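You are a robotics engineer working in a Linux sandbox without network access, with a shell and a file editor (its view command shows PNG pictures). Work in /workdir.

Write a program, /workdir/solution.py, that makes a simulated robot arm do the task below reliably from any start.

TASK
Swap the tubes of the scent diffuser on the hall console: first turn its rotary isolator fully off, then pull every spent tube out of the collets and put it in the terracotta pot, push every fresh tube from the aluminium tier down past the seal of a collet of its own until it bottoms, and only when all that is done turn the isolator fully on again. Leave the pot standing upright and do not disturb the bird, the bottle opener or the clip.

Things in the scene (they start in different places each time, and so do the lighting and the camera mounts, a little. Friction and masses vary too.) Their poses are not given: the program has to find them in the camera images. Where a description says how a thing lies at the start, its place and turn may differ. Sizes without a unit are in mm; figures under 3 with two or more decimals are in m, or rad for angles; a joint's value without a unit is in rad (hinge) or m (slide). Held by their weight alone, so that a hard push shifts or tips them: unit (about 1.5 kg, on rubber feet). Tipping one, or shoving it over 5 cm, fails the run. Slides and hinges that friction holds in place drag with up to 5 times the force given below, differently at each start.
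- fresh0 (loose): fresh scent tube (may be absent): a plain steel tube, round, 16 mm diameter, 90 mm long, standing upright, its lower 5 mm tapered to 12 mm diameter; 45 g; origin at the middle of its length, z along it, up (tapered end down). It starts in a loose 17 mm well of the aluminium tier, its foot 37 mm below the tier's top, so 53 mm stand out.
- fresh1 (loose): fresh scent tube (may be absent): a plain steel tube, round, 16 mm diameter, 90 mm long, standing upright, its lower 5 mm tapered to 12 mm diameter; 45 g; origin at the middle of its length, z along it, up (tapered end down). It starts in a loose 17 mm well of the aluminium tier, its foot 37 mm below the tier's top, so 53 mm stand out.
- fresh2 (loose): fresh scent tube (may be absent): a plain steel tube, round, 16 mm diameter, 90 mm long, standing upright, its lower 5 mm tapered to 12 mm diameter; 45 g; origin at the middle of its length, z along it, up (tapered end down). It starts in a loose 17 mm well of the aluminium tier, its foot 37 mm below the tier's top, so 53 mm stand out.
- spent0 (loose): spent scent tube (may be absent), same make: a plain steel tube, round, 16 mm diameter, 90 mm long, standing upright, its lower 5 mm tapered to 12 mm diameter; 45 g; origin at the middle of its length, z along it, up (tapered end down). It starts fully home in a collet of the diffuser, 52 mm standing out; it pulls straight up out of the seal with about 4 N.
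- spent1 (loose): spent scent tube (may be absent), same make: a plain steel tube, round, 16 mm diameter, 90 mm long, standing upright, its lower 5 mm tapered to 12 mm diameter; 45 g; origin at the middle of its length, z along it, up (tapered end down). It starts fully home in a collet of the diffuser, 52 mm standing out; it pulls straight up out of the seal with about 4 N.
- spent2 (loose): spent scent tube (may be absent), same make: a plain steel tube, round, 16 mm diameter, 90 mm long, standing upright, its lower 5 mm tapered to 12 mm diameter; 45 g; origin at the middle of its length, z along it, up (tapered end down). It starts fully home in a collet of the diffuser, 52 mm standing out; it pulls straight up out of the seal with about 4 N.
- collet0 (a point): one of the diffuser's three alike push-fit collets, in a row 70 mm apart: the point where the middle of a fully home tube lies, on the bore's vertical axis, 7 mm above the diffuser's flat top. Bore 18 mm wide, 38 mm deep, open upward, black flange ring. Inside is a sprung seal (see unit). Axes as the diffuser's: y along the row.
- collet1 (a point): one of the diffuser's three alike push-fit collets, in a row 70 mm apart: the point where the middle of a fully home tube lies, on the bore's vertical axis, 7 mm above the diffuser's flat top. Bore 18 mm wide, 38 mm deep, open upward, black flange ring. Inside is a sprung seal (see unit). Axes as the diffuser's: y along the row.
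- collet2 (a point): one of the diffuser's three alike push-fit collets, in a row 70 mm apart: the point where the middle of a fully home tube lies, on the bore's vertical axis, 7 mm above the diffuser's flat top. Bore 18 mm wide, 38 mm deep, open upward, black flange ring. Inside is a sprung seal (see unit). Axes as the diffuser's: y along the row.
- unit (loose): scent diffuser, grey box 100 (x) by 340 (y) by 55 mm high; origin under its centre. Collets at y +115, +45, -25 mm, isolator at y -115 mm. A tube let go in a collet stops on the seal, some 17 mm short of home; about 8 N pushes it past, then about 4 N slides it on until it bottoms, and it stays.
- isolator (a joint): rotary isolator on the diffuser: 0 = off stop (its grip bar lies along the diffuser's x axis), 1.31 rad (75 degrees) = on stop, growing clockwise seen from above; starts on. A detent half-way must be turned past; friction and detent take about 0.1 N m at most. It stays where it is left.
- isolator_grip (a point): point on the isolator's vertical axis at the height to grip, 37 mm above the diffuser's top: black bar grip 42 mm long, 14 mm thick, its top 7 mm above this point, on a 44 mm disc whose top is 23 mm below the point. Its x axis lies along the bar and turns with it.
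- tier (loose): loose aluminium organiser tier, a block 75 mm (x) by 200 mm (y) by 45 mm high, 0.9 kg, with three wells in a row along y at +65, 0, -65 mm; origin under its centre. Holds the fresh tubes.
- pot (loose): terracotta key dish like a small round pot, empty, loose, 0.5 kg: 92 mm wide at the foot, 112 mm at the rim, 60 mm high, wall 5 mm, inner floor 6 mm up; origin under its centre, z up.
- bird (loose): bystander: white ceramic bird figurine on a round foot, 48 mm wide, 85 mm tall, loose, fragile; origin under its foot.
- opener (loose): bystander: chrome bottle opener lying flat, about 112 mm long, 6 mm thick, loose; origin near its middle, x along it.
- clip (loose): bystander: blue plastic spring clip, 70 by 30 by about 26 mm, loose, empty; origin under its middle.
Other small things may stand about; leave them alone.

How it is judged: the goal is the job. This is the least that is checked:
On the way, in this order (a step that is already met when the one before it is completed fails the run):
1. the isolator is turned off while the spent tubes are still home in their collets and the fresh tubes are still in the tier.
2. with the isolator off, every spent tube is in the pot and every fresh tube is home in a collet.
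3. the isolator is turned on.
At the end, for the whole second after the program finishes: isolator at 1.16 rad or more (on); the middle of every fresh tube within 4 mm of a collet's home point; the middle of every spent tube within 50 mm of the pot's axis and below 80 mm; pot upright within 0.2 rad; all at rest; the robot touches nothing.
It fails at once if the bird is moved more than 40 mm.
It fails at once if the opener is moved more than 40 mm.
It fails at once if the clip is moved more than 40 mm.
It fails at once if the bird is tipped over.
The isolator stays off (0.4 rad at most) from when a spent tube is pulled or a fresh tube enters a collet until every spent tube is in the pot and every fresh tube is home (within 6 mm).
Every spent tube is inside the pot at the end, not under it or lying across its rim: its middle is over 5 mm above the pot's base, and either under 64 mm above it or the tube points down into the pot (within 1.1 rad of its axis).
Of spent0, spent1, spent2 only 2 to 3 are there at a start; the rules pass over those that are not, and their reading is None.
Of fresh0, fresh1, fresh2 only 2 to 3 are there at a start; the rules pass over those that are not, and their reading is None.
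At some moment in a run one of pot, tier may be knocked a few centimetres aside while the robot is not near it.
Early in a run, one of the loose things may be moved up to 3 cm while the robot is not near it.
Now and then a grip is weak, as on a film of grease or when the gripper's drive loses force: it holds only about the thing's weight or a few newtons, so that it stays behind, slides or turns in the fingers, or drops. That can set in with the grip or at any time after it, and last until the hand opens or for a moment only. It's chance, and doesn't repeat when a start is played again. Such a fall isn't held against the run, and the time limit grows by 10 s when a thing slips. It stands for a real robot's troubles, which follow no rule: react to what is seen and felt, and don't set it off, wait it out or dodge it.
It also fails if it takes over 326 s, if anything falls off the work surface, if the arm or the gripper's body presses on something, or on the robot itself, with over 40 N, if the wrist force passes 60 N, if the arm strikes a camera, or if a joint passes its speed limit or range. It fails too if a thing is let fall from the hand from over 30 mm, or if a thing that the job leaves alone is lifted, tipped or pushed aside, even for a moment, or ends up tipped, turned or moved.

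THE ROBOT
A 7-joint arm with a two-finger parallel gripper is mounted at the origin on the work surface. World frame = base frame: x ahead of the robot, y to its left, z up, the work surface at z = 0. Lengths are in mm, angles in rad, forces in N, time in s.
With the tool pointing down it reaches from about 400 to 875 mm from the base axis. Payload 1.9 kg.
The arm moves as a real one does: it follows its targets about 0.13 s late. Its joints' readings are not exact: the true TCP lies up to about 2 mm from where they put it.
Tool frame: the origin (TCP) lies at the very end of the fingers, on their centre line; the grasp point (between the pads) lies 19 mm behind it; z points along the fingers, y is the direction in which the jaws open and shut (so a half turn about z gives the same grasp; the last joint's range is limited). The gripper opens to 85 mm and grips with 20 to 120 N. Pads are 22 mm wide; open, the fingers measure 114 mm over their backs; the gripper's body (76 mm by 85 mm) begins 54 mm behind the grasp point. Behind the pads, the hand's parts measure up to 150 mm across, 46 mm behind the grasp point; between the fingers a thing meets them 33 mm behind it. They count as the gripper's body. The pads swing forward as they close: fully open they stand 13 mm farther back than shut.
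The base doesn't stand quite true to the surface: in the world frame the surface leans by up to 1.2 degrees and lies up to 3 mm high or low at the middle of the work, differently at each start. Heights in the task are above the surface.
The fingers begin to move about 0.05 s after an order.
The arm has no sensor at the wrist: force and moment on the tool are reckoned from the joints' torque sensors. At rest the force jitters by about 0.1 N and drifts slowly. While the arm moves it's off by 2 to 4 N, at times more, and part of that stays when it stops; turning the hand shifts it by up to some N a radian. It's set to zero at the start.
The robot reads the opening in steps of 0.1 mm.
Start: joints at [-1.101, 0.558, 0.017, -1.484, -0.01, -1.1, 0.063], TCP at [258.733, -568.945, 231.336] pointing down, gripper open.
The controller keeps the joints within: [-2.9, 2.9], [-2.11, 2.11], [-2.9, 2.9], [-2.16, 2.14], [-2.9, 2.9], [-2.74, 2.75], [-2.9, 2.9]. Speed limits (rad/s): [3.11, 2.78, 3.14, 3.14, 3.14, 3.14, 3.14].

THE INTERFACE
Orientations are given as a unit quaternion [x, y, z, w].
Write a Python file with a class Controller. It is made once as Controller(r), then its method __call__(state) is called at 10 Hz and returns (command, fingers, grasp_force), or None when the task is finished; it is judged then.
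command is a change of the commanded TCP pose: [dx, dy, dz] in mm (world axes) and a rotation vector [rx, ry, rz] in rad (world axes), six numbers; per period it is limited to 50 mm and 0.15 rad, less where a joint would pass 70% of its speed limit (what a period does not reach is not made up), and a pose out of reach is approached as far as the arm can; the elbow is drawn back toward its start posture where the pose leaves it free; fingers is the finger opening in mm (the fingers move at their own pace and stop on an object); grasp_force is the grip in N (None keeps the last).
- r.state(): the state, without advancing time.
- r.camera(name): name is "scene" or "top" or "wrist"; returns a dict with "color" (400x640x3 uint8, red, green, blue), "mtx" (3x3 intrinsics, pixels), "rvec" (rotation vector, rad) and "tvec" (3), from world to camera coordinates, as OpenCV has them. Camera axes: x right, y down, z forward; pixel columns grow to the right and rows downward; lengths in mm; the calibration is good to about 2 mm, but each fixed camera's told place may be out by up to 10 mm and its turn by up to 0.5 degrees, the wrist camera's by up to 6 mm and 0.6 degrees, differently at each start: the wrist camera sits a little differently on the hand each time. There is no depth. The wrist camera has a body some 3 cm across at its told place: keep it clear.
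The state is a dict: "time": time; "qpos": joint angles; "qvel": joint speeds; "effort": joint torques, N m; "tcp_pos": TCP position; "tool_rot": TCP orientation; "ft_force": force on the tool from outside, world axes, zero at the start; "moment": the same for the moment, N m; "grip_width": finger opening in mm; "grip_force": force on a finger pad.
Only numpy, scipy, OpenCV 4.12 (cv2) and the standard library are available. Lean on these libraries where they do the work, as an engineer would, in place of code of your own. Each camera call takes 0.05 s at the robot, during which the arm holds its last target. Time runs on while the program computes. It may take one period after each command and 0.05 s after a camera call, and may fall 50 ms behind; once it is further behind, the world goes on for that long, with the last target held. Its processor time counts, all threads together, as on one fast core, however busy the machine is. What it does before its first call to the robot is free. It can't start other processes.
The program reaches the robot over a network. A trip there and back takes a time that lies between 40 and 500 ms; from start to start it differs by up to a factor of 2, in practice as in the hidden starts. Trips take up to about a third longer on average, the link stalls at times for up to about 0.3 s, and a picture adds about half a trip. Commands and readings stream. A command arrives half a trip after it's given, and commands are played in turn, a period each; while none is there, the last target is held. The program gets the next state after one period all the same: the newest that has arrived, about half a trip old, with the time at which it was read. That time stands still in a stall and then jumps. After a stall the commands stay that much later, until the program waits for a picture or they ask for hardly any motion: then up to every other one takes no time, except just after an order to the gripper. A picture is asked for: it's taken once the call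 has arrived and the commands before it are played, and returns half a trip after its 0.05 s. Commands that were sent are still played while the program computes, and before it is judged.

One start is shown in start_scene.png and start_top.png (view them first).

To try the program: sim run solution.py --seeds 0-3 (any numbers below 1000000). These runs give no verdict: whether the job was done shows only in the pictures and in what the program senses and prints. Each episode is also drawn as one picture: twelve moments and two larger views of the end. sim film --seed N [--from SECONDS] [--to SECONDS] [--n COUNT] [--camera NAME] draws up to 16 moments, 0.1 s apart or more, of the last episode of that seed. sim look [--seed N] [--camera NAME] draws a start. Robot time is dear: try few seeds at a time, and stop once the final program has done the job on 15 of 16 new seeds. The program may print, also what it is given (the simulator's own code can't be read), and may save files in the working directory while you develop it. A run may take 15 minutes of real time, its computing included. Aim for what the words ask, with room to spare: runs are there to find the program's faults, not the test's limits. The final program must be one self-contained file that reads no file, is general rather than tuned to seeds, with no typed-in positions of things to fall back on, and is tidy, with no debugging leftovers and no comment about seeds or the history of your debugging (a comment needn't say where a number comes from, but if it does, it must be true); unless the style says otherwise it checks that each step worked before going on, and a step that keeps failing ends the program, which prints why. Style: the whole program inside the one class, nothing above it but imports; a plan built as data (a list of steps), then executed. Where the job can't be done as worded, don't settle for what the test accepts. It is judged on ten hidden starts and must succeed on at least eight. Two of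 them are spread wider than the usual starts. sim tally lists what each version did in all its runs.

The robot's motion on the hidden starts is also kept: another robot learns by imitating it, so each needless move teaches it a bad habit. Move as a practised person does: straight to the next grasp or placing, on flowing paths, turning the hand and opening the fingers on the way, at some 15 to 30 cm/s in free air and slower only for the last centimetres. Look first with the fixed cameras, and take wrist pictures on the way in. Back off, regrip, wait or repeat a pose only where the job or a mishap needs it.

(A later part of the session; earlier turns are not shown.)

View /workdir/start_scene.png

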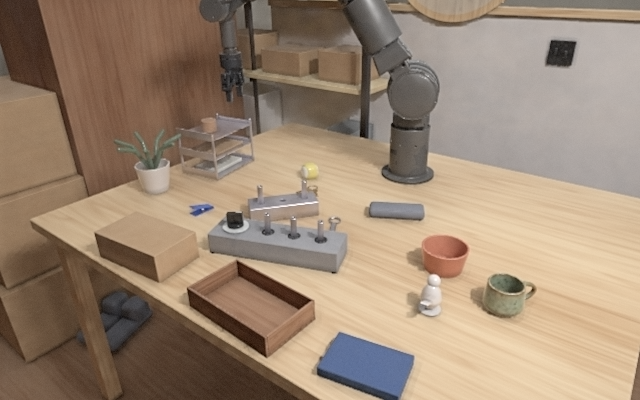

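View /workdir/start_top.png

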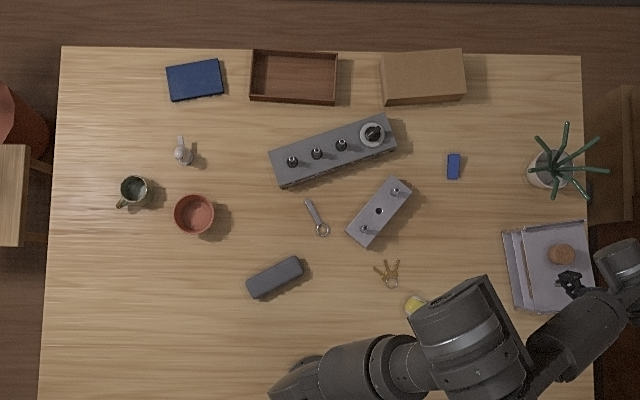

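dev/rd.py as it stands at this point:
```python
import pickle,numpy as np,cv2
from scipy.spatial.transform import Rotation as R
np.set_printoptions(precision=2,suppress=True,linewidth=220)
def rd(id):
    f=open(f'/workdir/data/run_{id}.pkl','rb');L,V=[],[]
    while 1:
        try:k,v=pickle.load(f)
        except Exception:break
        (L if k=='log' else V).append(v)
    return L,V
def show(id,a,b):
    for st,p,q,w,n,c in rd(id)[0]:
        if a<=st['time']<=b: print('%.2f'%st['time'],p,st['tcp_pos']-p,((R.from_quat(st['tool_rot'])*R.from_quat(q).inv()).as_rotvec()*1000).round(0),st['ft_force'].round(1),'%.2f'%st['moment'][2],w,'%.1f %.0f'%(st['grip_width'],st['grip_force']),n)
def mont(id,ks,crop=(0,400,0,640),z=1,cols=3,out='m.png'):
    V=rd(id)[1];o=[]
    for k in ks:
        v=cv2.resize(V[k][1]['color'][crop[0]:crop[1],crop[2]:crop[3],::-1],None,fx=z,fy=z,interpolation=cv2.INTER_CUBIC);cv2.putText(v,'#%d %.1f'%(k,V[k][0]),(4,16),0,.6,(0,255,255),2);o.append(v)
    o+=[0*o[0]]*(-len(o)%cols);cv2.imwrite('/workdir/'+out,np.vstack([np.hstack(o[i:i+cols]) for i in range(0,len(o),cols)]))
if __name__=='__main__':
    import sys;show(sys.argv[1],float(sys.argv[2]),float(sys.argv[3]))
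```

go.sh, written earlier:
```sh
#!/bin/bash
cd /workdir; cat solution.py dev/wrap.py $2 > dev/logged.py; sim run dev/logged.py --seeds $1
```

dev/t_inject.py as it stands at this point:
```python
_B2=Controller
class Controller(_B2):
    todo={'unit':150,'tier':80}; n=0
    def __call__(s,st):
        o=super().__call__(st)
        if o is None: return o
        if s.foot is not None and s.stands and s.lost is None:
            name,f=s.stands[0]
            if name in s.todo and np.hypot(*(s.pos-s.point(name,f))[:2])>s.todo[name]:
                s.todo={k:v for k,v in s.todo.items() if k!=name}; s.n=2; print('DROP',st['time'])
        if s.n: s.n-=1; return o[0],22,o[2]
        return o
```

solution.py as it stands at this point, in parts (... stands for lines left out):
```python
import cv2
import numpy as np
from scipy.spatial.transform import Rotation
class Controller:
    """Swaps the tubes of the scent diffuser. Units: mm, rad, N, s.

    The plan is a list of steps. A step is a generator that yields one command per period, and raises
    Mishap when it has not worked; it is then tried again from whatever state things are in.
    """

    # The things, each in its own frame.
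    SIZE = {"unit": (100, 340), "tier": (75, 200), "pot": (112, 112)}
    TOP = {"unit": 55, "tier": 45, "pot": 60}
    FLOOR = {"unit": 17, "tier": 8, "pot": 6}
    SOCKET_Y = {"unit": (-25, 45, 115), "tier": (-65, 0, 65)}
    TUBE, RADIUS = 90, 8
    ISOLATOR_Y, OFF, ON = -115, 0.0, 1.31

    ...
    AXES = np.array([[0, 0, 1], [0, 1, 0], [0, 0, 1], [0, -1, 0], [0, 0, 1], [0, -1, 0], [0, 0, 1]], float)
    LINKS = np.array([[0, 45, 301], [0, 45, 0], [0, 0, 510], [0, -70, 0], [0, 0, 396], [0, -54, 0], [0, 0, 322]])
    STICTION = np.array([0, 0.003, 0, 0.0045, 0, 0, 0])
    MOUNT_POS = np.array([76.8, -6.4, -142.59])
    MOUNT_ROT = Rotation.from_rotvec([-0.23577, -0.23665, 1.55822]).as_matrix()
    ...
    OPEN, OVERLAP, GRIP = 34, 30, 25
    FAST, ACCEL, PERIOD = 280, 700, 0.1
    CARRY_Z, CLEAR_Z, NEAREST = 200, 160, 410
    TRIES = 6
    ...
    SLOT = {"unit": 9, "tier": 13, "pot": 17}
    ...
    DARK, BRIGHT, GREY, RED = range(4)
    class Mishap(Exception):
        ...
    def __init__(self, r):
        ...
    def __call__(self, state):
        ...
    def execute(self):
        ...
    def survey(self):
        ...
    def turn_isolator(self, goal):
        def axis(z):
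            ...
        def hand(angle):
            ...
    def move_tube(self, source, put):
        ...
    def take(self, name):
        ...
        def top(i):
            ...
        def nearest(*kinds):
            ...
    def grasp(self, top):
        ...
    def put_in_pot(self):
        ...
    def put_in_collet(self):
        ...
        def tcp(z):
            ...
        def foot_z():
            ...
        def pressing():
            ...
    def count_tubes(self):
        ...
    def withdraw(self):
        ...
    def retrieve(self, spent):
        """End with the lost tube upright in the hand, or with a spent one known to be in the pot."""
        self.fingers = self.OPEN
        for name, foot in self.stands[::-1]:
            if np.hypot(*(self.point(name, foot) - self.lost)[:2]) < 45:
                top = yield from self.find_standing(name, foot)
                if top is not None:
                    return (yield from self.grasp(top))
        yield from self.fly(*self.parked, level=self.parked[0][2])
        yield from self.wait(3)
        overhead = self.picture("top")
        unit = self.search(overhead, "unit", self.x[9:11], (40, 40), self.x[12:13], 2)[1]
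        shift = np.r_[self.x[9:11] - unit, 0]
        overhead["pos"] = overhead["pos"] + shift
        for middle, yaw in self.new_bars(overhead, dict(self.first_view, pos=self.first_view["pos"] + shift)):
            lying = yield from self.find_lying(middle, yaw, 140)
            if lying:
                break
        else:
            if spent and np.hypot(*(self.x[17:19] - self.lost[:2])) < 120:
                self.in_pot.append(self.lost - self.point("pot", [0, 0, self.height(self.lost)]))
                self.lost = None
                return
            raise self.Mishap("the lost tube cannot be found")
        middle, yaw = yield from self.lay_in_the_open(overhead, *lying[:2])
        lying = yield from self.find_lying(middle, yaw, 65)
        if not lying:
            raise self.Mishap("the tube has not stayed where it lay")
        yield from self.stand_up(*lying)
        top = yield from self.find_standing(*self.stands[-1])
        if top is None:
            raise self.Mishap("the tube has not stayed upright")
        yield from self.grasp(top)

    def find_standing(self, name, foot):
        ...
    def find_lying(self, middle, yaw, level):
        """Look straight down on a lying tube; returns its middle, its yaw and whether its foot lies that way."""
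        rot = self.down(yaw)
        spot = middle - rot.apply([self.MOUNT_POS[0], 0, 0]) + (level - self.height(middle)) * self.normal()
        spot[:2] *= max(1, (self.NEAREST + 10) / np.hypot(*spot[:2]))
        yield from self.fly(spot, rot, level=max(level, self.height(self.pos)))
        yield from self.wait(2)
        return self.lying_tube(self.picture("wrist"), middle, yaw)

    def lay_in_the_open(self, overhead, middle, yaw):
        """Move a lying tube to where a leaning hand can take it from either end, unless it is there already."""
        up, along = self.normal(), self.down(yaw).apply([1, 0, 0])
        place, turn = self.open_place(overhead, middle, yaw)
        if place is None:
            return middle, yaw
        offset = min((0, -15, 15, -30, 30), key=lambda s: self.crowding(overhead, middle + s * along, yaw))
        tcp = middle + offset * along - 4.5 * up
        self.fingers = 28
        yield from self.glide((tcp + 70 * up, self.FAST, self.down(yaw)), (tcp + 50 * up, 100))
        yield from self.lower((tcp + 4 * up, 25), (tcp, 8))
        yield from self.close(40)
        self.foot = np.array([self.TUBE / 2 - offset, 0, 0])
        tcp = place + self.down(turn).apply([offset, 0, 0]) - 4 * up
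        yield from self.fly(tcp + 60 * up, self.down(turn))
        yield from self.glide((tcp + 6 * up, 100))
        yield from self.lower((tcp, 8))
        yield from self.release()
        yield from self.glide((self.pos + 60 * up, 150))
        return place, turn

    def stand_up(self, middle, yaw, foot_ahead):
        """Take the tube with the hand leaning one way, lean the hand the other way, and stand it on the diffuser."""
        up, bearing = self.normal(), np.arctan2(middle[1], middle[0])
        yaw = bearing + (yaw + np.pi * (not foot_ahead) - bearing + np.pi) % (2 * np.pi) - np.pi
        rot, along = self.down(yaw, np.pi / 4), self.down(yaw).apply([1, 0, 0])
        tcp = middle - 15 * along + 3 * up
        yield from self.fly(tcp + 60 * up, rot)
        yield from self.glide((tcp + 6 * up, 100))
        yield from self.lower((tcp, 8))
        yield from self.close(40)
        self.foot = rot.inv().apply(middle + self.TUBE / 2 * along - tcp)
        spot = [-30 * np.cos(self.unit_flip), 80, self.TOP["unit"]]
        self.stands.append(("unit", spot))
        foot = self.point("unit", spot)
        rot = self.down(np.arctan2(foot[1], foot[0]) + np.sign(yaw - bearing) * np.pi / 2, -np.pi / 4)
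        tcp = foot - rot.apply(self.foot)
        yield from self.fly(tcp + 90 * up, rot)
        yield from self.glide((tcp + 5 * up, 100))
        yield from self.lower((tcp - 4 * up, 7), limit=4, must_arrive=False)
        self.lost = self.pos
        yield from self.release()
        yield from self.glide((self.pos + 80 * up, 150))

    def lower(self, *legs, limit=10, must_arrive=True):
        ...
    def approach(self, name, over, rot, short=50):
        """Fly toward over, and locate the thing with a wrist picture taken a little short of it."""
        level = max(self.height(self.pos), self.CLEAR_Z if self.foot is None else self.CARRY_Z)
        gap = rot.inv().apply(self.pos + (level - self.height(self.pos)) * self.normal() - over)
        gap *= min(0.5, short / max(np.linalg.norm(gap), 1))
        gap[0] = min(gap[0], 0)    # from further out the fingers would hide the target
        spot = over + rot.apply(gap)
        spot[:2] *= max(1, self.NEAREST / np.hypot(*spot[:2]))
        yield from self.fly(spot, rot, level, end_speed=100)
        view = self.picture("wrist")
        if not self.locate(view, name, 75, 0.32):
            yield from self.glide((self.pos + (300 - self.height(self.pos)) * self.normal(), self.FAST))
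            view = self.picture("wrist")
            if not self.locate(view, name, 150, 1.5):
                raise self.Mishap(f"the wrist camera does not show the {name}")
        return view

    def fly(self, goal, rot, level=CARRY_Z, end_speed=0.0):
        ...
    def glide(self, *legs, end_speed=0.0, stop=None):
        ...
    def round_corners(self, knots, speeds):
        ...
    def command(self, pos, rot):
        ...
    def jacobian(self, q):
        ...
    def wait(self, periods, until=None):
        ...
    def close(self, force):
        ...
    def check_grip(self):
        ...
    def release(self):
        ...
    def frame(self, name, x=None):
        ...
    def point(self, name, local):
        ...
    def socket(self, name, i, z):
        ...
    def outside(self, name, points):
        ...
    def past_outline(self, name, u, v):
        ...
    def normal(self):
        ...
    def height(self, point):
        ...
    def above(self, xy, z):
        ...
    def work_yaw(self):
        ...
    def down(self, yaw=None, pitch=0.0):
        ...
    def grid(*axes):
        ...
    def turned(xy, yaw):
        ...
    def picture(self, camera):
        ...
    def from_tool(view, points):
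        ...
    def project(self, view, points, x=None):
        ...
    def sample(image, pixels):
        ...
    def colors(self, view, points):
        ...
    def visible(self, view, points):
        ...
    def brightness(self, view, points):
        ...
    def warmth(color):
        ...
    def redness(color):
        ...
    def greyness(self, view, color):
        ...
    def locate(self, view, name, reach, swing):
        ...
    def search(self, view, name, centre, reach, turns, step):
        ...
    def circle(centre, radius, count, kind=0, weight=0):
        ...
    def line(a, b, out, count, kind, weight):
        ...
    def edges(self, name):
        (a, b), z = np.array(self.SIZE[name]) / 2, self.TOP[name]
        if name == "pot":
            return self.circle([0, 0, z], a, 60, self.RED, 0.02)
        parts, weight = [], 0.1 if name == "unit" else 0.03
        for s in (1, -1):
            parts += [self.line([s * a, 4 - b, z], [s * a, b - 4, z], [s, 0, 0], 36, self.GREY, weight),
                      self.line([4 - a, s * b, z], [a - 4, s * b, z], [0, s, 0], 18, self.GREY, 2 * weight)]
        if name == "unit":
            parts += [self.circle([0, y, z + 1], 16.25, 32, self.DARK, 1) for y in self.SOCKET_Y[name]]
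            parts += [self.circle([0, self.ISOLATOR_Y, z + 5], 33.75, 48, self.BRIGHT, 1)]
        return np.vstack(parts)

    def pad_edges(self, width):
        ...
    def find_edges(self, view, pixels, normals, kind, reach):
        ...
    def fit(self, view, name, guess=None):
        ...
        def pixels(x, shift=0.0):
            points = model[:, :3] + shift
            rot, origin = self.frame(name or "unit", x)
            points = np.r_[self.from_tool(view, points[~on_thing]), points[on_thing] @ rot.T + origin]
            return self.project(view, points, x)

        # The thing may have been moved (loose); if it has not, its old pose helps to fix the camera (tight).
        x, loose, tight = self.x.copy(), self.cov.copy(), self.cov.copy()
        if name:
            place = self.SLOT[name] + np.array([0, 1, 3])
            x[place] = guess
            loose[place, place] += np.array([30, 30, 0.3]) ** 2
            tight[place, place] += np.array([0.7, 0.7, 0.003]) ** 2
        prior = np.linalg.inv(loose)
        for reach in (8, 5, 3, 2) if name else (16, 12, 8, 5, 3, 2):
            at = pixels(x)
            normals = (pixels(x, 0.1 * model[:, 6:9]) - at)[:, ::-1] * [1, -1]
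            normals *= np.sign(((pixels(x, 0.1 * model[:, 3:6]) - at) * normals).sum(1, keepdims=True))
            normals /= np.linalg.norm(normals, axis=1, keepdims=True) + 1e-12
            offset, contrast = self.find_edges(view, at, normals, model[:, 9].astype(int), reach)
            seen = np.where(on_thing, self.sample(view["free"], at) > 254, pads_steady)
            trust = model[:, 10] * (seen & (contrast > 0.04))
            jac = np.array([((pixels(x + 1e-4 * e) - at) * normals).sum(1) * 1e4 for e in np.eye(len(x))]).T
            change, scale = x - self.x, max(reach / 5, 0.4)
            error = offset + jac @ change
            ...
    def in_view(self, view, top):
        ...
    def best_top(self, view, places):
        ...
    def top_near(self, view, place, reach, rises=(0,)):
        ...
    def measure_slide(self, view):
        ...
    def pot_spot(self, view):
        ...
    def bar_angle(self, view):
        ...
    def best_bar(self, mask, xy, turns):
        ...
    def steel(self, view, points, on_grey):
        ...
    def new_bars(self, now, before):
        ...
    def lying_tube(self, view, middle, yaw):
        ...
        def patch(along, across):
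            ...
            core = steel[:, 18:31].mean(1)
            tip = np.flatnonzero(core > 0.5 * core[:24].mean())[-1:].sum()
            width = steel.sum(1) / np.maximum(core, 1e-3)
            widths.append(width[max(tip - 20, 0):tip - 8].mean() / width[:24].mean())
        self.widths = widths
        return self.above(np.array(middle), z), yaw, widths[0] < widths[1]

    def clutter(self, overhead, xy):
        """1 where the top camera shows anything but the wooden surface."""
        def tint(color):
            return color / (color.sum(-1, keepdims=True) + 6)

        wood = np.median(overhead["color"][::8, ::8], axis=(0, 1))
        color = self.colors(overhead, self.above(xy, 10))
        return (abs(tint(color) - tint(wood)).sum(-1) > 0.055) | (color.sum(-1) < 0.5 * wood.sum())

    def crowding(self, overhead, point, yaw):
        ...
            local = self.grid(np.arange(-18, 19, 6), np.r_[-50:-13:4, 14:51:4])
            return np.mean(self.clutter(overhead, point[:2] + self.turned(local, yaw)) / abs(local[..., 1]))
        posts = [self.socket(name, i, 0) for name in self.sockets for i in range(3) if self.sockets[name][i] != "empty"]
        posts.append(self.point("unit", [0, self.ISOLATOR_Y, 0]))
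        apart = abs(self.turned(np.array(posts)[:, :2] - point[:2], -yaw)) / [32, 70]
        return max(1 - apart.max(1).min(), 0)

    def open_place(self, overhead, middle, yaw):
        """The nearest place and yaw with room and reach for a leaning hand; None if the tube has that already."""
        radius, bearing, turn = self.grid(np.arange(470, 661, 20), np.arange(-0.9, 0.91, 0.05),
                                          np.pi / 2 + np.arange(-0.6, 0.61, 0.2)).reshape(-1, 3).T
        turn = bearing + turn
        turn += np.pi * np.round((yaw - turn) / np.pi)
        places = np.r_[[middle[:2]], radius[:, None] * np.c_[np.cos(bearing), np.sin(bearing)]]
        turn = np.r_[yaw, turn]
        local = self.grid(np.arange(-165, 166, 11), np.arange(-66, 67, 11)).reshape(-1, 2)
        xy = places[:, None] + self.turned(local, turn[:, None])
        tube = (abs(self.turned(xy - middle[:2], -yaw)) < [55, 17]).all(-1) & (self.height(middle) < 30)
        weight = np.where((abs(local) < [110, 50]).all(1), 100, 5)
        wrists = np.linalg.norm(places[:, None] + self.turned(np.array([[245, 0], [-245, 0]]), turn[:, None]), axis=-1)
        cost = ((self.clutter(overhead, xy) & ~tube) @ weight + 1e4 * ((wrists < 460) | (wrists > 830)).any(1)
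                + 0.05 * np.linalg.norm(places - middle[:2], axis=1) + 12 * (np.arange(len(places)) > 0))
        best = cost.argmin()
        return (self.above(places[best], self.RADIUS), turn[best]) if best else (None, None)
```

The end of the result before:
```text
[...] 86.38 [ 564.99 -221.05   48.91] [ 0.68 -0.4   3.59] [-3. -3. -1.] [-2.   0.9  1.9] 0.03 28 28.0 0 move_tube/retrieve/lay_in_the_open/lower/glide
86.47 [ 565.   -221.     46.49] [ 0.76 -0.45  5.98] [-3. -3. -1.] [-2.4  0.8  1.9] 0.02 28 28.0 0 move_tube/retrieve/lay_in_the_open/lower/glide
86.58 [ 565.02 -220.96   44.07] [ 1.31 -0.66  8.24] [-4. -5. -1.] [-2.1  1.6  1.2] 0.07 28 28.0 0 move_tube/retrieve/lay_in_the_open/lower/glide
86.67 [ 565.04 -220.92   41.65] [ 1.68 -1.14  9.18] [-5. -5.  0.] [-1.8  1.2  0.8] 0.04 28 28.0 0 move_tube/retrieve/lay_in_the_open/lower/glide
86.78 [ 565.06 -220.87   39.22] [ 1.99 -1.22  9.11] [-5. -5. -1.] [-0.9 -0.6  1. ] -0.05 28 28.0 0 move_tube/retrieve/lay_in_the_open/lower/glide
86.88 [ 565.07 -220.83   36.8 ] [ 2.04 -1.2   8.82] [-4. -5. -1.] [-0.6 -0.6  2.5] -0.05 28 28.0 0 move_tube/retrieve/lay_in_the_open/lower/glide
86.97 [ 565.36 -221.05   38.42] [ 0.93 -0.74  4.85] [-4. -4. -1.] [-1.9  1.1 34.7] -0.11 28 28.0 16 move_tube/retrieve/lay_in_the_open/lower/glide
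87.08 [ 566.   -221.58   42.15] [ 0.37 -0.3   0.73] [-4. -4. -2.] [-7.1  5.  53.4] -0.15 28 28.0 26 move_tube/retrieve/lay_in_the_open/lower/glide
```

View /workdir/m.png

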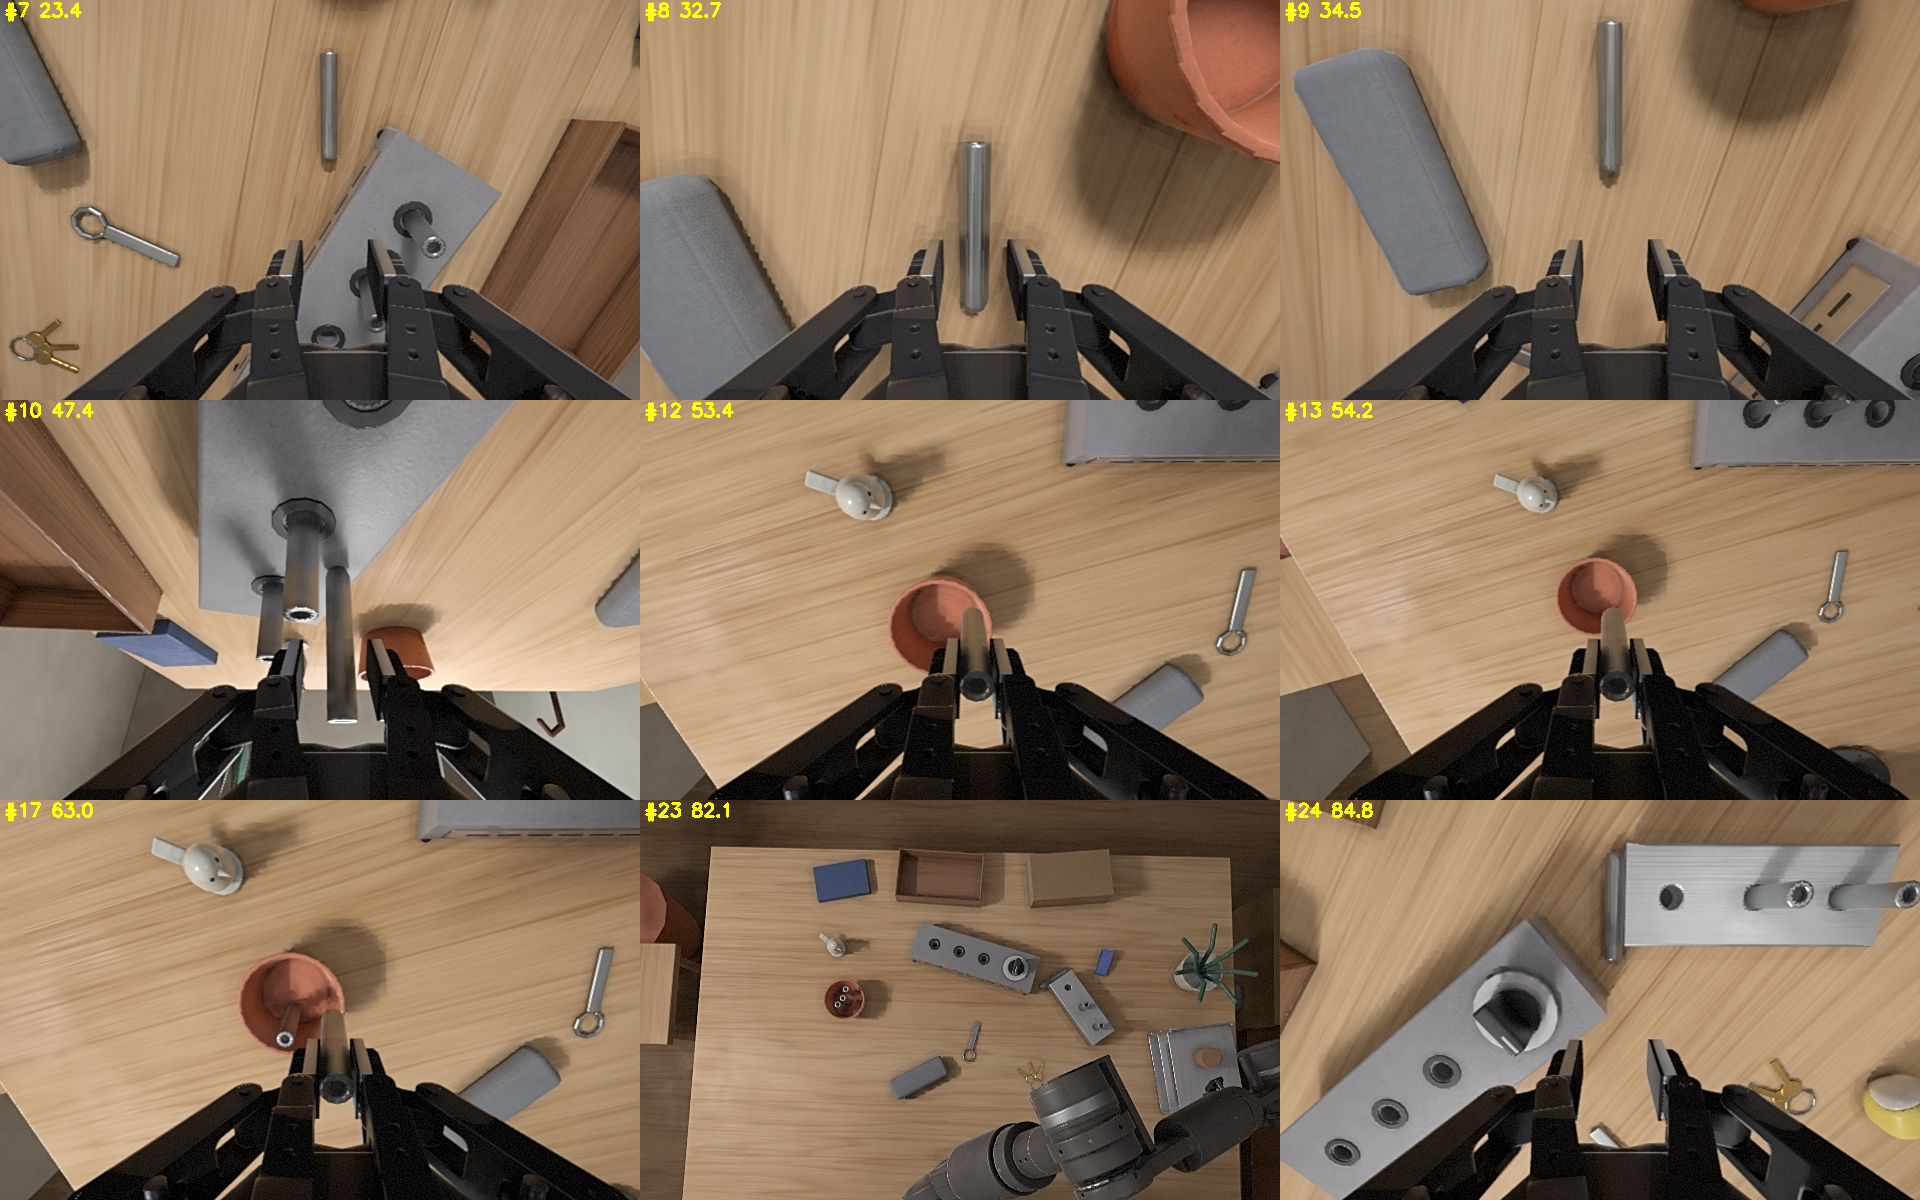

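```bash
cd /workdir; cat > dev/off5.py <<'E'
import sys;sys.path.insert(0,'dev')
from rd import *
from scipy.optimize import least_squares
exec(open('solution.py').read())
o=[]
for id,k in((521903,12),(521903,13),(521903,14),(521903,17),(521903,20),(968702,5),(254301,5),(740497,5)):
    V=rd(id)[1];c=Controller(None);c.x=V[k][2].copy();c.middle=V[k][3];v=V[k][1]
    sc,xy,_=c.search(v,'pot',c.x[17:19],(75,75),[0],3);c.x[17:19]=xy
    a=np.arange(72)*np.pi/36;rr=np.arange(46,68,.25);P=np.stack([np.cos(a)[:,None]*rr,np.sin(a)[:,None]*rr,60+0*np.outer(a,rr)],-1);W=c.point('pot',P)
    red=c.redness(c.colors(v,W));g=red[:,:-6]-red[:,6:];r=rr[3:-3][g.argmax(1)];ok=c.visible(v,W).all(1)
    s=least_squares(lambda p:(r-p[0]-p[1]*np.cos(a)-p[2]*np.sin(a))[ok],[56,0,0],loss='cauchy',f_scale=.5);print(id,k,round(sc,2),xy,s.x,xy+s.x[1:],np.median(abs(s.fun)))
    P=c.project(v,c.point('pot',c.edges('pot')[:,:3]));m=np.int32(P.mean(0))-75
    im=cv2.resize(v['color'][m[1]:m[1]+150,m[0]:m[0]+150,::-1],None,fx=3,fy=3,interpolation=cv2.INTER_CUBIC)
    for a in P: cv2.circle(im,tuple(np.int32(((a-m+.5)*3-.5)*16)),20,(0,255,0),-1,shift=4)
    o.append(im)
cv2.imwrite('m.png',np.vstack([np.hstack(o[:4]),np.hstack(o[4:])]))
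E
python3 dev/off5.py
```

View /workdir/m.png

```text
521903 12 0.51 (np.float64(509.0), np.float64(324.0)) [57.78 -6.6  -4.52] [502.4  319.48] 1.4837142677523822
521903 13 0.78 (np.float64(506.0), np.float64(324.0)) [53.6  -1.82  0.25] [504.18 324.25] 0.639236397881771
521903 14 0.76 (np.float64(506.0), np.float64(324.0)) [53.34 -0.94  0.52] [505.06 324.52] 0.6702036542600514
521903 17 0.68 (np.float64(507.52931623238106), np.float64(325.56405095693555)) [53.51 -2.86 -1.27] [504.67 324.29] 0.6266253551159331
521903 20 0.73 (np.float64(506.64457187884517), np.float64(325.98943804891184)) [53.61 -1.04 -0.88] [505.61 325.11] 0.8643838103606041
968702 5 0.87 (np.float64(356.0), np.float64(330.0)) [52.5   0.49 -0.28] [356.49 329.72] 0.6809385921617852
254301 5 0.72 (np.float64(425.0), np.float64(141.0)) [53.43 -2.57 -0.88] [422.43 140.12] 0.826543692083594
740497 5 0.92 (np.float64(449.0), np.float64(297.0)) [53.37 -1.75 -0.71] [447.25 296.29] 0.47202113374985133
```

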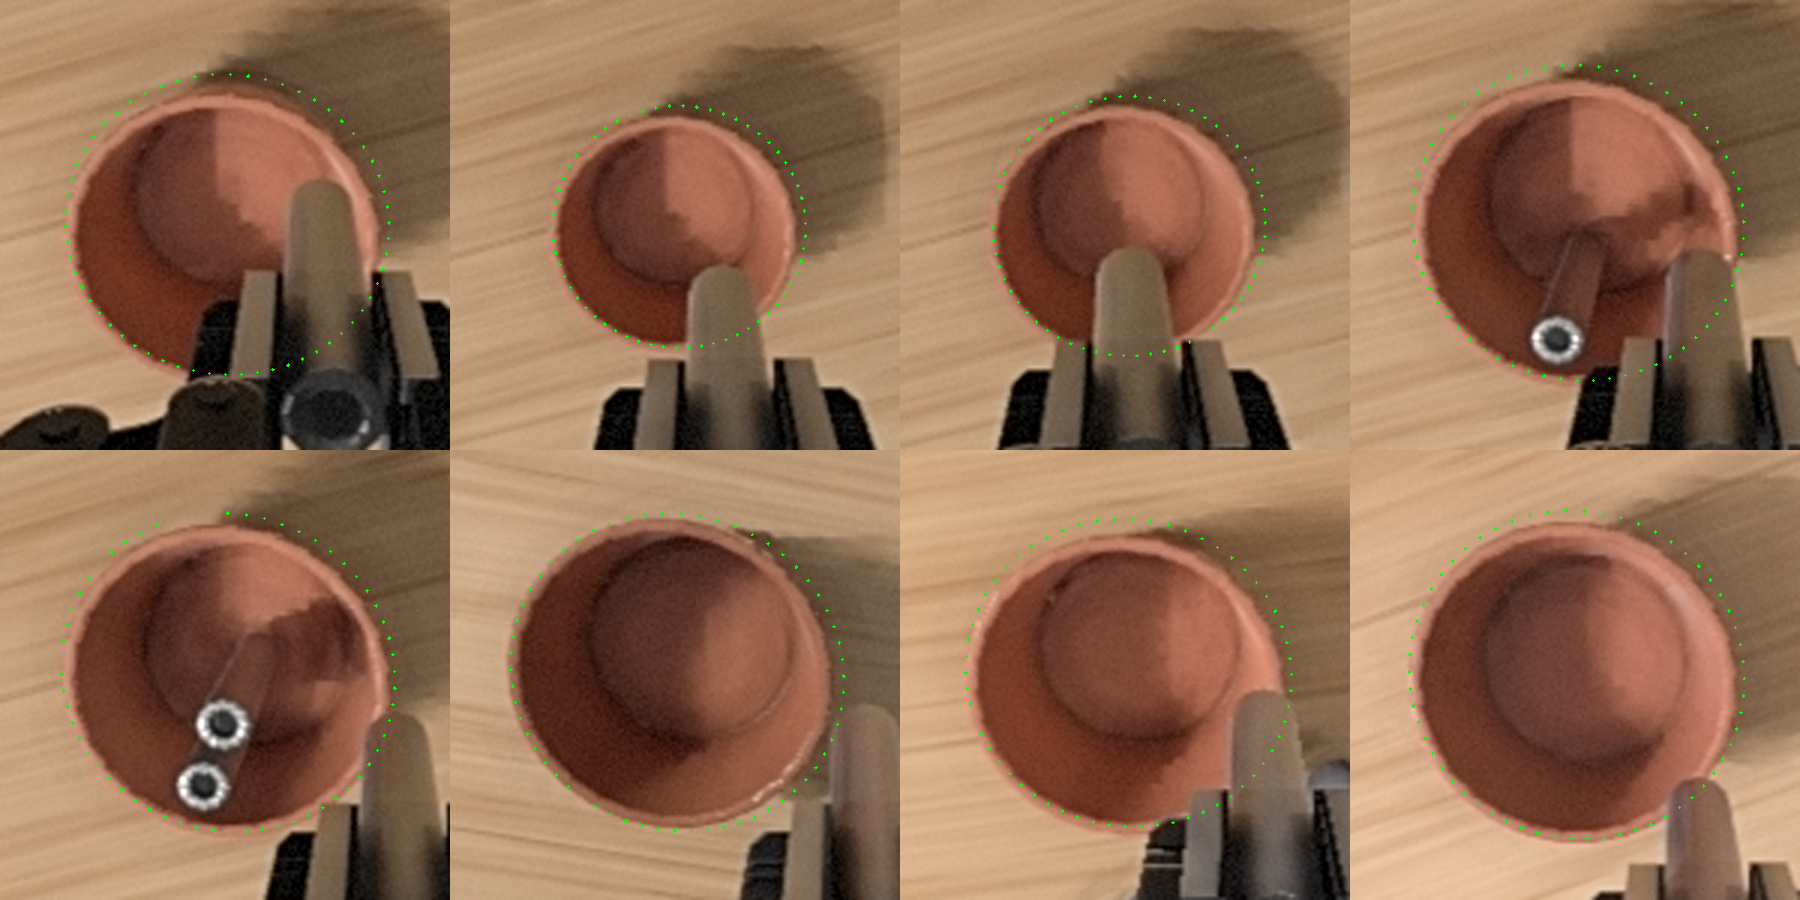

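```bash
cd /workdir; python3 - <<'E'
s=open('solution.py').read()
s=s.replace('"pot": (112, 112)}','"pot": (108, 108)}    # outlines as the cameras see them')
s=s.replace('''            change, scale = x - self.x, max(reach / 5, 0.4)
''','''            if name == "pot":    # its faceted rim is too rough to tell more than where it stands
                jac[:, np.delete(np.arange(len(x)), place)] = 0
            change, scale = x - self.x, max(reach / 5, 0.4)
''').replace("self.RED, 0.02)","self.RED, 0.2)")
# lying tubes
s=s.replace('''        middle, yaw = yield from self.lay_in_the_open(overhead, *lying[:2])
        lying = yield from self.find_lying(middle, yaw, 65)
        if not lying:
            raise self.Mishap("the tube has not stayed where it lay")
        yield from self.stand_up(*lying)
''','''        view, middle, yaw, _ = lying
        place, turn = self.open_place(overhead, middle, yaw)
        if place is not middle:
            yield from self.lay_down(view, middle, yaw, place, turn)
        lying = yield from self.find_lying(place, turn, 65)
        if not lying:
            raise self.Mishap("the tube has not stayed where it lay")
        yield from self.stand_up(*lying[1:])
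''')
s=s.replace('''        """Look straight down on a lying tube; returns its middle, its yaw and whether its foot lies that way."""''','''        """Look straight down on a lying tube; returns the picture and what lying_tube makes of it, or None."""''')
s=s.replace('''        return self.lying_tube(self.picture("wrist"), middle, yaw)
''','''        view = self.picture("wrist")
        tube = self.lying_tube(view, middle, yaw)
        return tube and (view, *tube)
''')
a=s.index("    def lay_in_the_open");b=s.index("        yield from self.close(40)\n        self.foot = np.array([self.TUBE / 2")
s=s[:a]+'''    def lay_down(self, view, middle, yaw, place, turn):
        """Move a lying tube to another place and yaw."""
        up, along = self.normal(), self.down(yaw).apply([1, 0, 0])
        crowding = {s: self.crowding(view, middle, yaw, s) for s in (0, -10, 10, -20, 20, -30, 30, -40, 40)}
        offset = min(crowding, key=crowding.get)
        if crowding[offset] >= 1:
            raise self.Mishap("the fallen tube lies too close to something for the fingers to get round it")
        tcp = middle + offset * along - 4.5 * up
        self.fingers = 25
        yield from self.glide((tcp + 110 * up, self.FAST, self.down(yaw)), (tcp + (60 if crowding[offset] else 6) * up, 100))
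        yield from self.lower((tcp, 10))
'''+s[b:]
s=s.replace('''        yield from self.glide((self.pos + 60 * up, 150))
        return place, turn
''','''        yield from self.glide((self.pos + 60 * up, 150))
''')
a=s.index("    def clutter");b=s.index("    def open_place")
s=s[:a]+'''    def clutter(self, view, xy):
        """Where a picture shows anything but the wooden surface."""
        def tint(color):
            return color / (color.sum(-1, keepdims=True) + 6)

        colors = np.float32(view["color"][::8, ::8][view["free"][::8, ::8] > 0])
        wood = np.median(colors[self.warmth(colors) > np.percentile(self.warmth(colors), 30)], axis=0)
        color = self.colors(view, self.above(xy, self.RADIUS))
        return (abs(tint(color) - tint(wood)).sum(-1) > 0.06) | (color.sum(-1) < 0.4 * wood.sum())

    def crowding(self, view, middle, yaw, offset):
        """How much stands where the hand would take a lying tube this far from its middle; from 1 on it cannot."""
        level, blocked = self.height(middle) - self.RADIUS, False
        posts = [(self.socket(name, i, 0), 10) for name in self.sockets for i in range(3)
                 if self.sockets[name][i] != "empty"] + [(self.point("unit", [0, self.ISOLATOR_Y, 0]), 23)]
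        # The hand in three tiers: how high each begins, and its half length and half width.
        for rise, length, width in (3, 13, 22), (12, 15, 29), (36, 22, 42):
            local = self.grid(np.linspace(-length, length, 7) + offset, np.linspace(-width, width, 15))
            points = self.above(middle[:2] + self.turned(local, yaw), level)
            blocked |= any(self.TOP[name] > level + rise and self.outside(name, points).min() < 1 for name in self.SIZE)
            blocked |= any(np.linalg.norm((points - post)[..., :2], axis=-1).min() < radius for post, radius in posts)
        if blocked or level > 20:
            return float(blocked)
        local = self.grid(np.arange(-14, 15, 2) + offset, np.r_[-42:-12:2, 14:43:2])
        clutter = self.clutter(view, middle[:2] + self.turned(local, yaw))
        under_fingertips = clutter[abs(local[..., 1]) <= 22].mean()
        return 0.0 if clutter.mean() < 0.02 else 0.5 * clutter.mean() + 3 * under_fingertips

'''+s[b:]
s=s.replace("None if the tube has that already.","the tube's own if they will do.").replace("if best else (None, None)","if best else (middle, yaw)")
s=s.replace("< [55, 17]).all(-1)","< [60, 20]).all(-1)")
open('solution.py','w').write(s)
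E
sed -i "s/{'unit':150,'tier':80}/{'unit':110,'tier':150}/" dev/t_inject.py
cat >> dev/t_inject.py <<'E'
    def crowding(s,*a):
        o=super().crowding(*a); print('   crowd',a[-1],round(o,2)); return o
E
time dev/go.sh 8-9 dev/t_inject.py
```

```text
seed 8: ran (119.17 s, 1.23 s of it while the program computed)
  peaks (forces smoothed over 0.04 s; joint_speed as a share of its limit): {'wrist_N': 46.45, 'joint_speed': 0.68}
  printed:
    id 344317
    0.0 #1 None 0.92 [1.12 2.35 1.76 0.  ] [ 1. -0. -3.  0.  0.] 0.0
    2.6 #2 unit 1.00 [549.96  -8.3    0.    -0.34] [ 1. -0. -3. -2.  1.] 0.0
       bar -0.020 1.09
    7.6 #4 unit 0.95 [550.45  -8.63  -0.02  -0.34] [ 1. -1. -3. -5.  0.] -0.3
       #4 top 3 [0.  0.5 0. ] 1.13
       #4 top 3 None -0.0
       #4 top 3 [0.  0.5 0. ] 1.14
    DROP 10.55
    11.0 s, put a spent tube in the pot: the tube has slipped out of the fingers
       #5 bars [(array([ 376., -203.,    8.]), np.float64(-1.84)), (array([ 298., -434.,    9.]), np.float64(0.52)), (array([ 232., -275.,    9.]), np.float64(0.65))]
       #6 lying (array([ 375.36928407, -203.39054349,    8.44754134]), np.float64(-1.8815926535897933), np.True_) 0.82 [np.float32(0.91881174), np.float32(0.9276915)]
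       open (array([412.46380409, 225.33000314,   8.43020734]), np.float64(-1.2707963267948954))
       crowd 0 0.04
       crowd -10 0.04
       crowd 10 0.26
       crowd -20 0.03
       crowd 20 0.25
       crowd -30 0.0
       crowd 30 0.25
       crowd -40 0.0
       crowd 40 1.0
       #8 lying (array([413.46380409, 223.33000314,   8.44274384]), np.float64(-1.2707963267948954), np.False_) 0.76 [np.float32(0.9905801), np.float32(0.94293374)]
    43.0 #10 unit 0.95 [550.27  -8.68  -0.02  -0.34] [ 1. -1. -4. -4. -0.] -0.3
       #10 top 9 [ 2.1 -1.   0. ] 0.94
    47.1 #11 pot 0.81 [ 352.34 -305.17    0.      0.  ] [ 1. -1. -4. -4. -0.] -0.3
       slide 0.3 0.43
       spot [-26.  -0.   0.]
       #12 top 7 [ 0.  -0.1  0. ] 0.68
    51.7 #13 unit 0.95 [550.77  -8.41  -0.02  -0.34] [ 1. -1. -4. -3.  0.] -0.3
       #13 top 3 [0.  0.5 0. ] 1.26
    56.1 #14 pot 0.90 [ 351.76 -305.58    0.      0.  ] [ 1. -1. -4. -3.  0.] -0.3
       slide 0.6 0.49
       spot [0. 0. 0.]
       #15 top 7 [-1.5  0.2  0. ] 0.74
    61.1 #16 tier 0.61 [538.12 382.25  -0.02   0.78] [ 1. -1. -4. -3. -0.] -0.3
       #16 top 3 [1.1 1.3 0. ] 1.25
       #16 top 3 [1. 1. 0.] 1.03
    DROP 64.5667
    65.0 #17 unit 0.95 [549.09  -9.97  -0.    -0.33] [ 1. -2. -4. -3. -0.] -0.3
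       slide nan 0.10
    65.3 s, fit a fresh tube: the tube has slipped out of the fingers
    65.6 #18 unit 0.96 [549.14  -9.79  -0.    -0.33] [ 1. -2. -4. -3. -1.] -0.2
       #18 top 1 None 0.01
       #19 bars [(array([589., 394.,   7.]), np.float64(-0.8)), (array([643., 223.,   7.]), np.float64(1.43)), (array([544., 439.,   8.]), np.float64(-0.8))]
       #20 lying (array([563.3909862 , 396.2476988 ,   7.50423277]), np.float64(-0.7815926535897932), np.True_) 0.43 [np.float32(0.9912623), np.float32(1.0381275)]
       open (array([453.9345882 , 310.55336037,   7.87001208]), np.float64(-0.770796326794895))
       crowd 0 1.0
       crowd -10 1.0
       crowd 10 1.0
       crowd -20 1.0
       crowd 20 1.0
       crowd -30 1.0
       crowd 30 1.0
       crowd -40 1.0
       crowd 40 1.0
    74.1 s, fit a fresh tube: the fallen tube lies too close to something for the fingers to get round it
    76.3 #21 unit 0.95 [549.2  -10.31  -0.    -0.33] [ 0. -2. -4. -3. -1.] -0.2
       #21 top 1 None 0.01
       #22 bars [(array([589., 394.,   7.]), np.float64(-0.8)), (array([643., 223.,   7.]), np.float64(1.43)), (array([544., 439.,   7.]), np.float64(-0.8))]
       #23 lying (array([564.3909862 , 395.2476988 ,   7.39614865]), np.float64(-0.7815926535897932), np.True_) 0.43 [np.float32(0.9842196), np.float32(1.0176139)]
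       open (array([453.9345882 , 310.55336037,   7.80686909]), np.float64(-0.770796326794895))
       crowd 0 1.0
       crowd -10 1.0
       crowd 10 1.0
       crowd -20 1.0
       crowd 20 1.0
       crowd -30 1.0
       crowd 30 1.0
       crowd -40 1.0
       crowd 40 1.0
    84.8 s, fit a fresh tube: the fallen tube lies too close to something for the fingers to get round it
    87.0 #24 unit 0.96 [549.18 -10.3   -0.    -0.33] [ 0. -2. -5. -3. -1.] -0.2
       #24 top 1 None 0.01
       #25 bars [(array([589., 394.,   7.]), np.float64(-0.8)), (array([643., 223.,   7.]), np.float64(1.43)), (array([544., 439.,   7.]), np.float64(-0.8))]
       #26 lying (array([562.3909862 , 397.2476988 ,   7.41005685]), np.float64(-0.7815926535897932), np.False_) 0.43 [np.float32(1.0140287), np.float32(1.0007732)]
       open (array([453.9345882 , 310.55336037,   7.86056256]), np.float64(-0.770796326794895))
       crowd 0 1.0
       crowd -10 1.0
       crowd 10 1.0
       crowd -20 1.0
       crowd 20 1.0
       crowd -30 1.0
       crowd 30 1.0
       crowd -40 1.0
       crowd 40 1.0
    95.6 s, fit a fresh tube: the fallen tube lies too close to something for the fingers to get round it
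    98.0 #27 unit 0.95 [549.15 -10.28  -0.    -0.33] [ 0. -1. -5. -4. -1.] -0.2
       #27 top 1 None 0.01
       #28 bars [(array([589., 394.,   7.]), np.float64(-0.8)), (array([643., 223.,   7.]), np.float64(1.43)), (array([544., 439.,   7.]), np.float64(-0.8))]
       #29 lying (array([565.3909862 , 394.2476988 ,   7.30602894]), np.float64(-0.7815926535897932), np.True_) 0.43 [np.float32(0.997813), np.float32(1.020124)]
       open (array([453.9345882 , 310.55336037,   7.80647194]), np.float64(-0.770796326794895))
       crowd 0 1.0
       crowd -10 1.0
       crowd 10 1.0
       crowd -20 1.0
       crowd 20 1.0
       crowd -30 1.0
       crowd 30 1.0
       crowd -40 1.0
       crowd 40 1.0
    106.5 s, fit a fresh tube: the fallen tube lies too close to something for the fingers to get round it
    108.7 #30 unit 0.95 [549.13 -10.25  -0.    -0.33] [-0. -1. -5. -4. -1.] -0.2
       #30 top 1 None 0.02
       #31 bars [(array([589., 394.,   7.]), np.float64(-0.8)), (array([643., 223.,   7.]), np.float64(1.43)), (array([544., 439.,   7.]), np.float64(-0.8))]
       #32 lying (array([562.3909862 , 397.2476988 ,   7.26960049]), np.float64(-0.7815926535897932), np.True_) 0.43 [np.float32(0.9982269), np.float32(1.0213736)]
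       open (array([453.9345882 , 310.55336037,   7.78378609]), np.float64(-0.770796326794895))
       crowd 0 1.0
       crowd -10 1.0
       crowd 10 1.0
       crowd -20 1.0
       crowd 20 1.0
       crowd -30 1.0
       crowd 30 1.0
       crowd -40 1.0
       crowd 40 1.0
    117.2 s, fit a fresh tube: the fallen tube lies too close to something for the fingers to get round it
    Stopped: could not fit a fresh tube in 6 tries.
seed 9: ran (91.97 s, 1.01 s of it while the program computed)
  peaks (forces smoothed over 0.04 s; joint_speed as a share of its limit): {'wrist_N': 30.75, 'joint_speed': 0.57}
  printed:
    id 876880
    0.0 #1 None 1.00 [-0.08 -1.93  1.72 -0.  ] [-1. -1.  1.  0.  0.] 0.0
    2.8 #2 unit 0.98 [581.14  48.03  -0.04   0.24] [-3. -1.  1. -0.  5.] -0.8
       bar -0.020 0.71
    7.7 #4 unit 0.92 [580.32  48.35  -0.07   0.25] [-5. -1. -0. -7. -3.] -1.3
       #4 top 3 [ 0.8  0.6 -0. ] 0.67
       #4 top 3 [0.  0.2 0. ] 0.71
       #4 top 3 [0.4 0.4 0. ] 0.67
    DROP 10.6917
    11.2 s, put a spent tube in the pot: the tube has slipped out of the fingers
       #5 bars [(array([ 494., -135.,    8.]), np.float64(1.04)), (array([ 248., -258.,   10.]), np.float64(-2.36)), (array([ 260., -279.,   10.]), np.float64(-2.36))]
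       #6 lying (array([ 492.8153101 , -134.98617471,    7.96478523]), np.float64(1.0), np.True_) 0.78 [np.float32(0.8882155), np.float32(0.9065491)]
       open (array([341.88548255, 430.8298003 ,   7.33139481]), np.float64(-0.27079632679489496))
       crowd 0 0.0
       crowd -10 0.0
       crowd 10 0.0
       crowd -20 1.0
       crowd 20 0.0
       crowd -30 1.0
       crowd 30 0.0
       crowd -40 1.0
       crowd 40 0.0
       #8 lying (array([339.88548255, 431.8298003 ,   7.41355984]), np.float64(-0.27079632679489507), np.False_) 0.84 [np.float32(0.9689128), np.float32(0.95667654)]
    45.9 #10 unit 0.93 [580.76  48.5   -0.08   0.25] [-5.  0.  1. -9. -3.] -1.4
       #10 top 9 None 0.03
    45.9 s, put a spent tube in the pot: the tube has not stayed upright
    46.2 #11 unit 0.95 [580.87  48.37  -0.08   0.25] [ -5.   1.   0. -10.  -4.] -1.5
       #11 top 9 None 0.03
       #12 bars [(array([364., 278.,   8.]), np.float64(2.08)), (array([493., 371.,   6.]), np.float64(0.39)), (array([499., 347.,   6.]), np.float64(0.39))]
       #13 lying (array([360.71165689, 267.78065696,   7.94811156]), np.float64(2.02), np.True_) 0.63 [np.float32(0.97958237), np.float32(1.0084933)]
       open (array([354.31768191, 446.49633849,   7.20283866]), np.float64(3.0707963267948983))
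       crowd 0 1.0
       crowd -10 1.0
       crowd 10 1.0
       crowd -20 1.0
       crowd 20 1.75
       crowd -30 1.0
       crowd 30 1.71
       crowd -40 1.0
       crowd 40 1.12
    55.2 s, put a spent tube in the pot: the fallen tube lies too close to something for the fingers to get round it
    57.6 #14 unit 0.95 [580.71  47.91  -0.08   0.25] [ -5.   0.   0. -10.  -4.] -1.4
       #14 top 9 None 0.03
       #15 bars [(array([364., 278.,   8.]), np.float64(2.08)), (array([493., 371.,   6.]), np.float64(0.39)), (array([499., 347.,   6.]), np.float64(0.39))]
       #16 lying (array([360.71165689, 267.78065696,   8.07693161]), np.float64(2.02), np.True_) 0.63 [np.float32(0.9790173), np.float32(1.0106431)]
       open (array([354.31768191, 446.49633849,   7.30917172]), np.float64(3.0707963267948983))
       crowd 0 1.0
       crowd -10 1.0
       crowd 10 1.0
       crowd -20 1.0
       crowd 20 1.75
       crowd -30 1.0
       crowd 30 1.69
       crowd -40 1.0
       crowd 40 1.1
    67.0 s, put a spent tube in the pot: the fallen tube lies too close to something for the fingers to get round it
    69.6 #17 unit 0.92 [580.66  47.91  -0.08   0.25] [ -5.   0.   0. -11.  -4.] -1.4
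       #17 top 9 None 0.04
       #18 bars [(array([364., 278.,   8.]), np.float64(2.08)), (array([493., 371.,   6.]), np.float64(0.39)), (array([499., 347.,   6.]), np.float64(0.39))]
       #19 lying (array([360.71165689, 267.78065696,   8.21129788]), np.float64(2.02), np.True_) 0.63 [np.float32(0.9776689), np.float32(1.0184277)]
       open (array([354.31768191, 446.49633849,   7.42265728]), np.float64(3.0707963267948983))
       crowd 0 1.0
       crowd -10 1.0
       crowd 10 1.0
       crowd -20 1.0
       crowd 20 1.75
       crowd -30 1.0
       crowd 30 1.67
       crowd -40 1.0
       crowd 40 1.08
    78.6 s, put a spent tube in the pot: the fallen tube lies too close to something for the fingers to get round it
    81.1 #20 unit 0.94 [580.61  47.82  -0.08   0.25] [ -5.   0.   0. -11.  -5.] -1.4
       #20 top 9 None 0.04
       #21 bars [(array([364., 278.,   8.]), np.float64(2.08)), (array([493., 371.,   6.]), np.float64(0.39)), (array([502., 347.,   6.]), np.float64(0.39))]
       #22 lying (array([360.71165689, 267.78065696,   8.26531868]), np.float64(2.04), np.False_) 0.64 [np.float32(1.0008061), np.float32(0.99464655)]
       open (array([354.31768191, 446.49633849,   7.42902009]), np.float64(3.0707963267948983))
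       crowd 0 1.0
       crowd -10 1.0
       crowd 10 1.75
       crowd -20 1.0
       crowd 20 1.75
       crowd -30 1.0
       crowd 30 1.64
       crowd -40 1.0
       crowd 40 1.05
    90.1 s, put a spent tube in the pot: the fallen tube lies too close to something for the fingers to get round it
    Stopped: could not put a spent tube in the pot in 6 tries.
seed 8 drawn, picture: /workdir/pics/film_39_8.png
seed 9 drawn, picture: /workdir/pics/film_39_9.png
2 run

real	9m6.983s
user	0m0.075s
sys	0m0.033s
```

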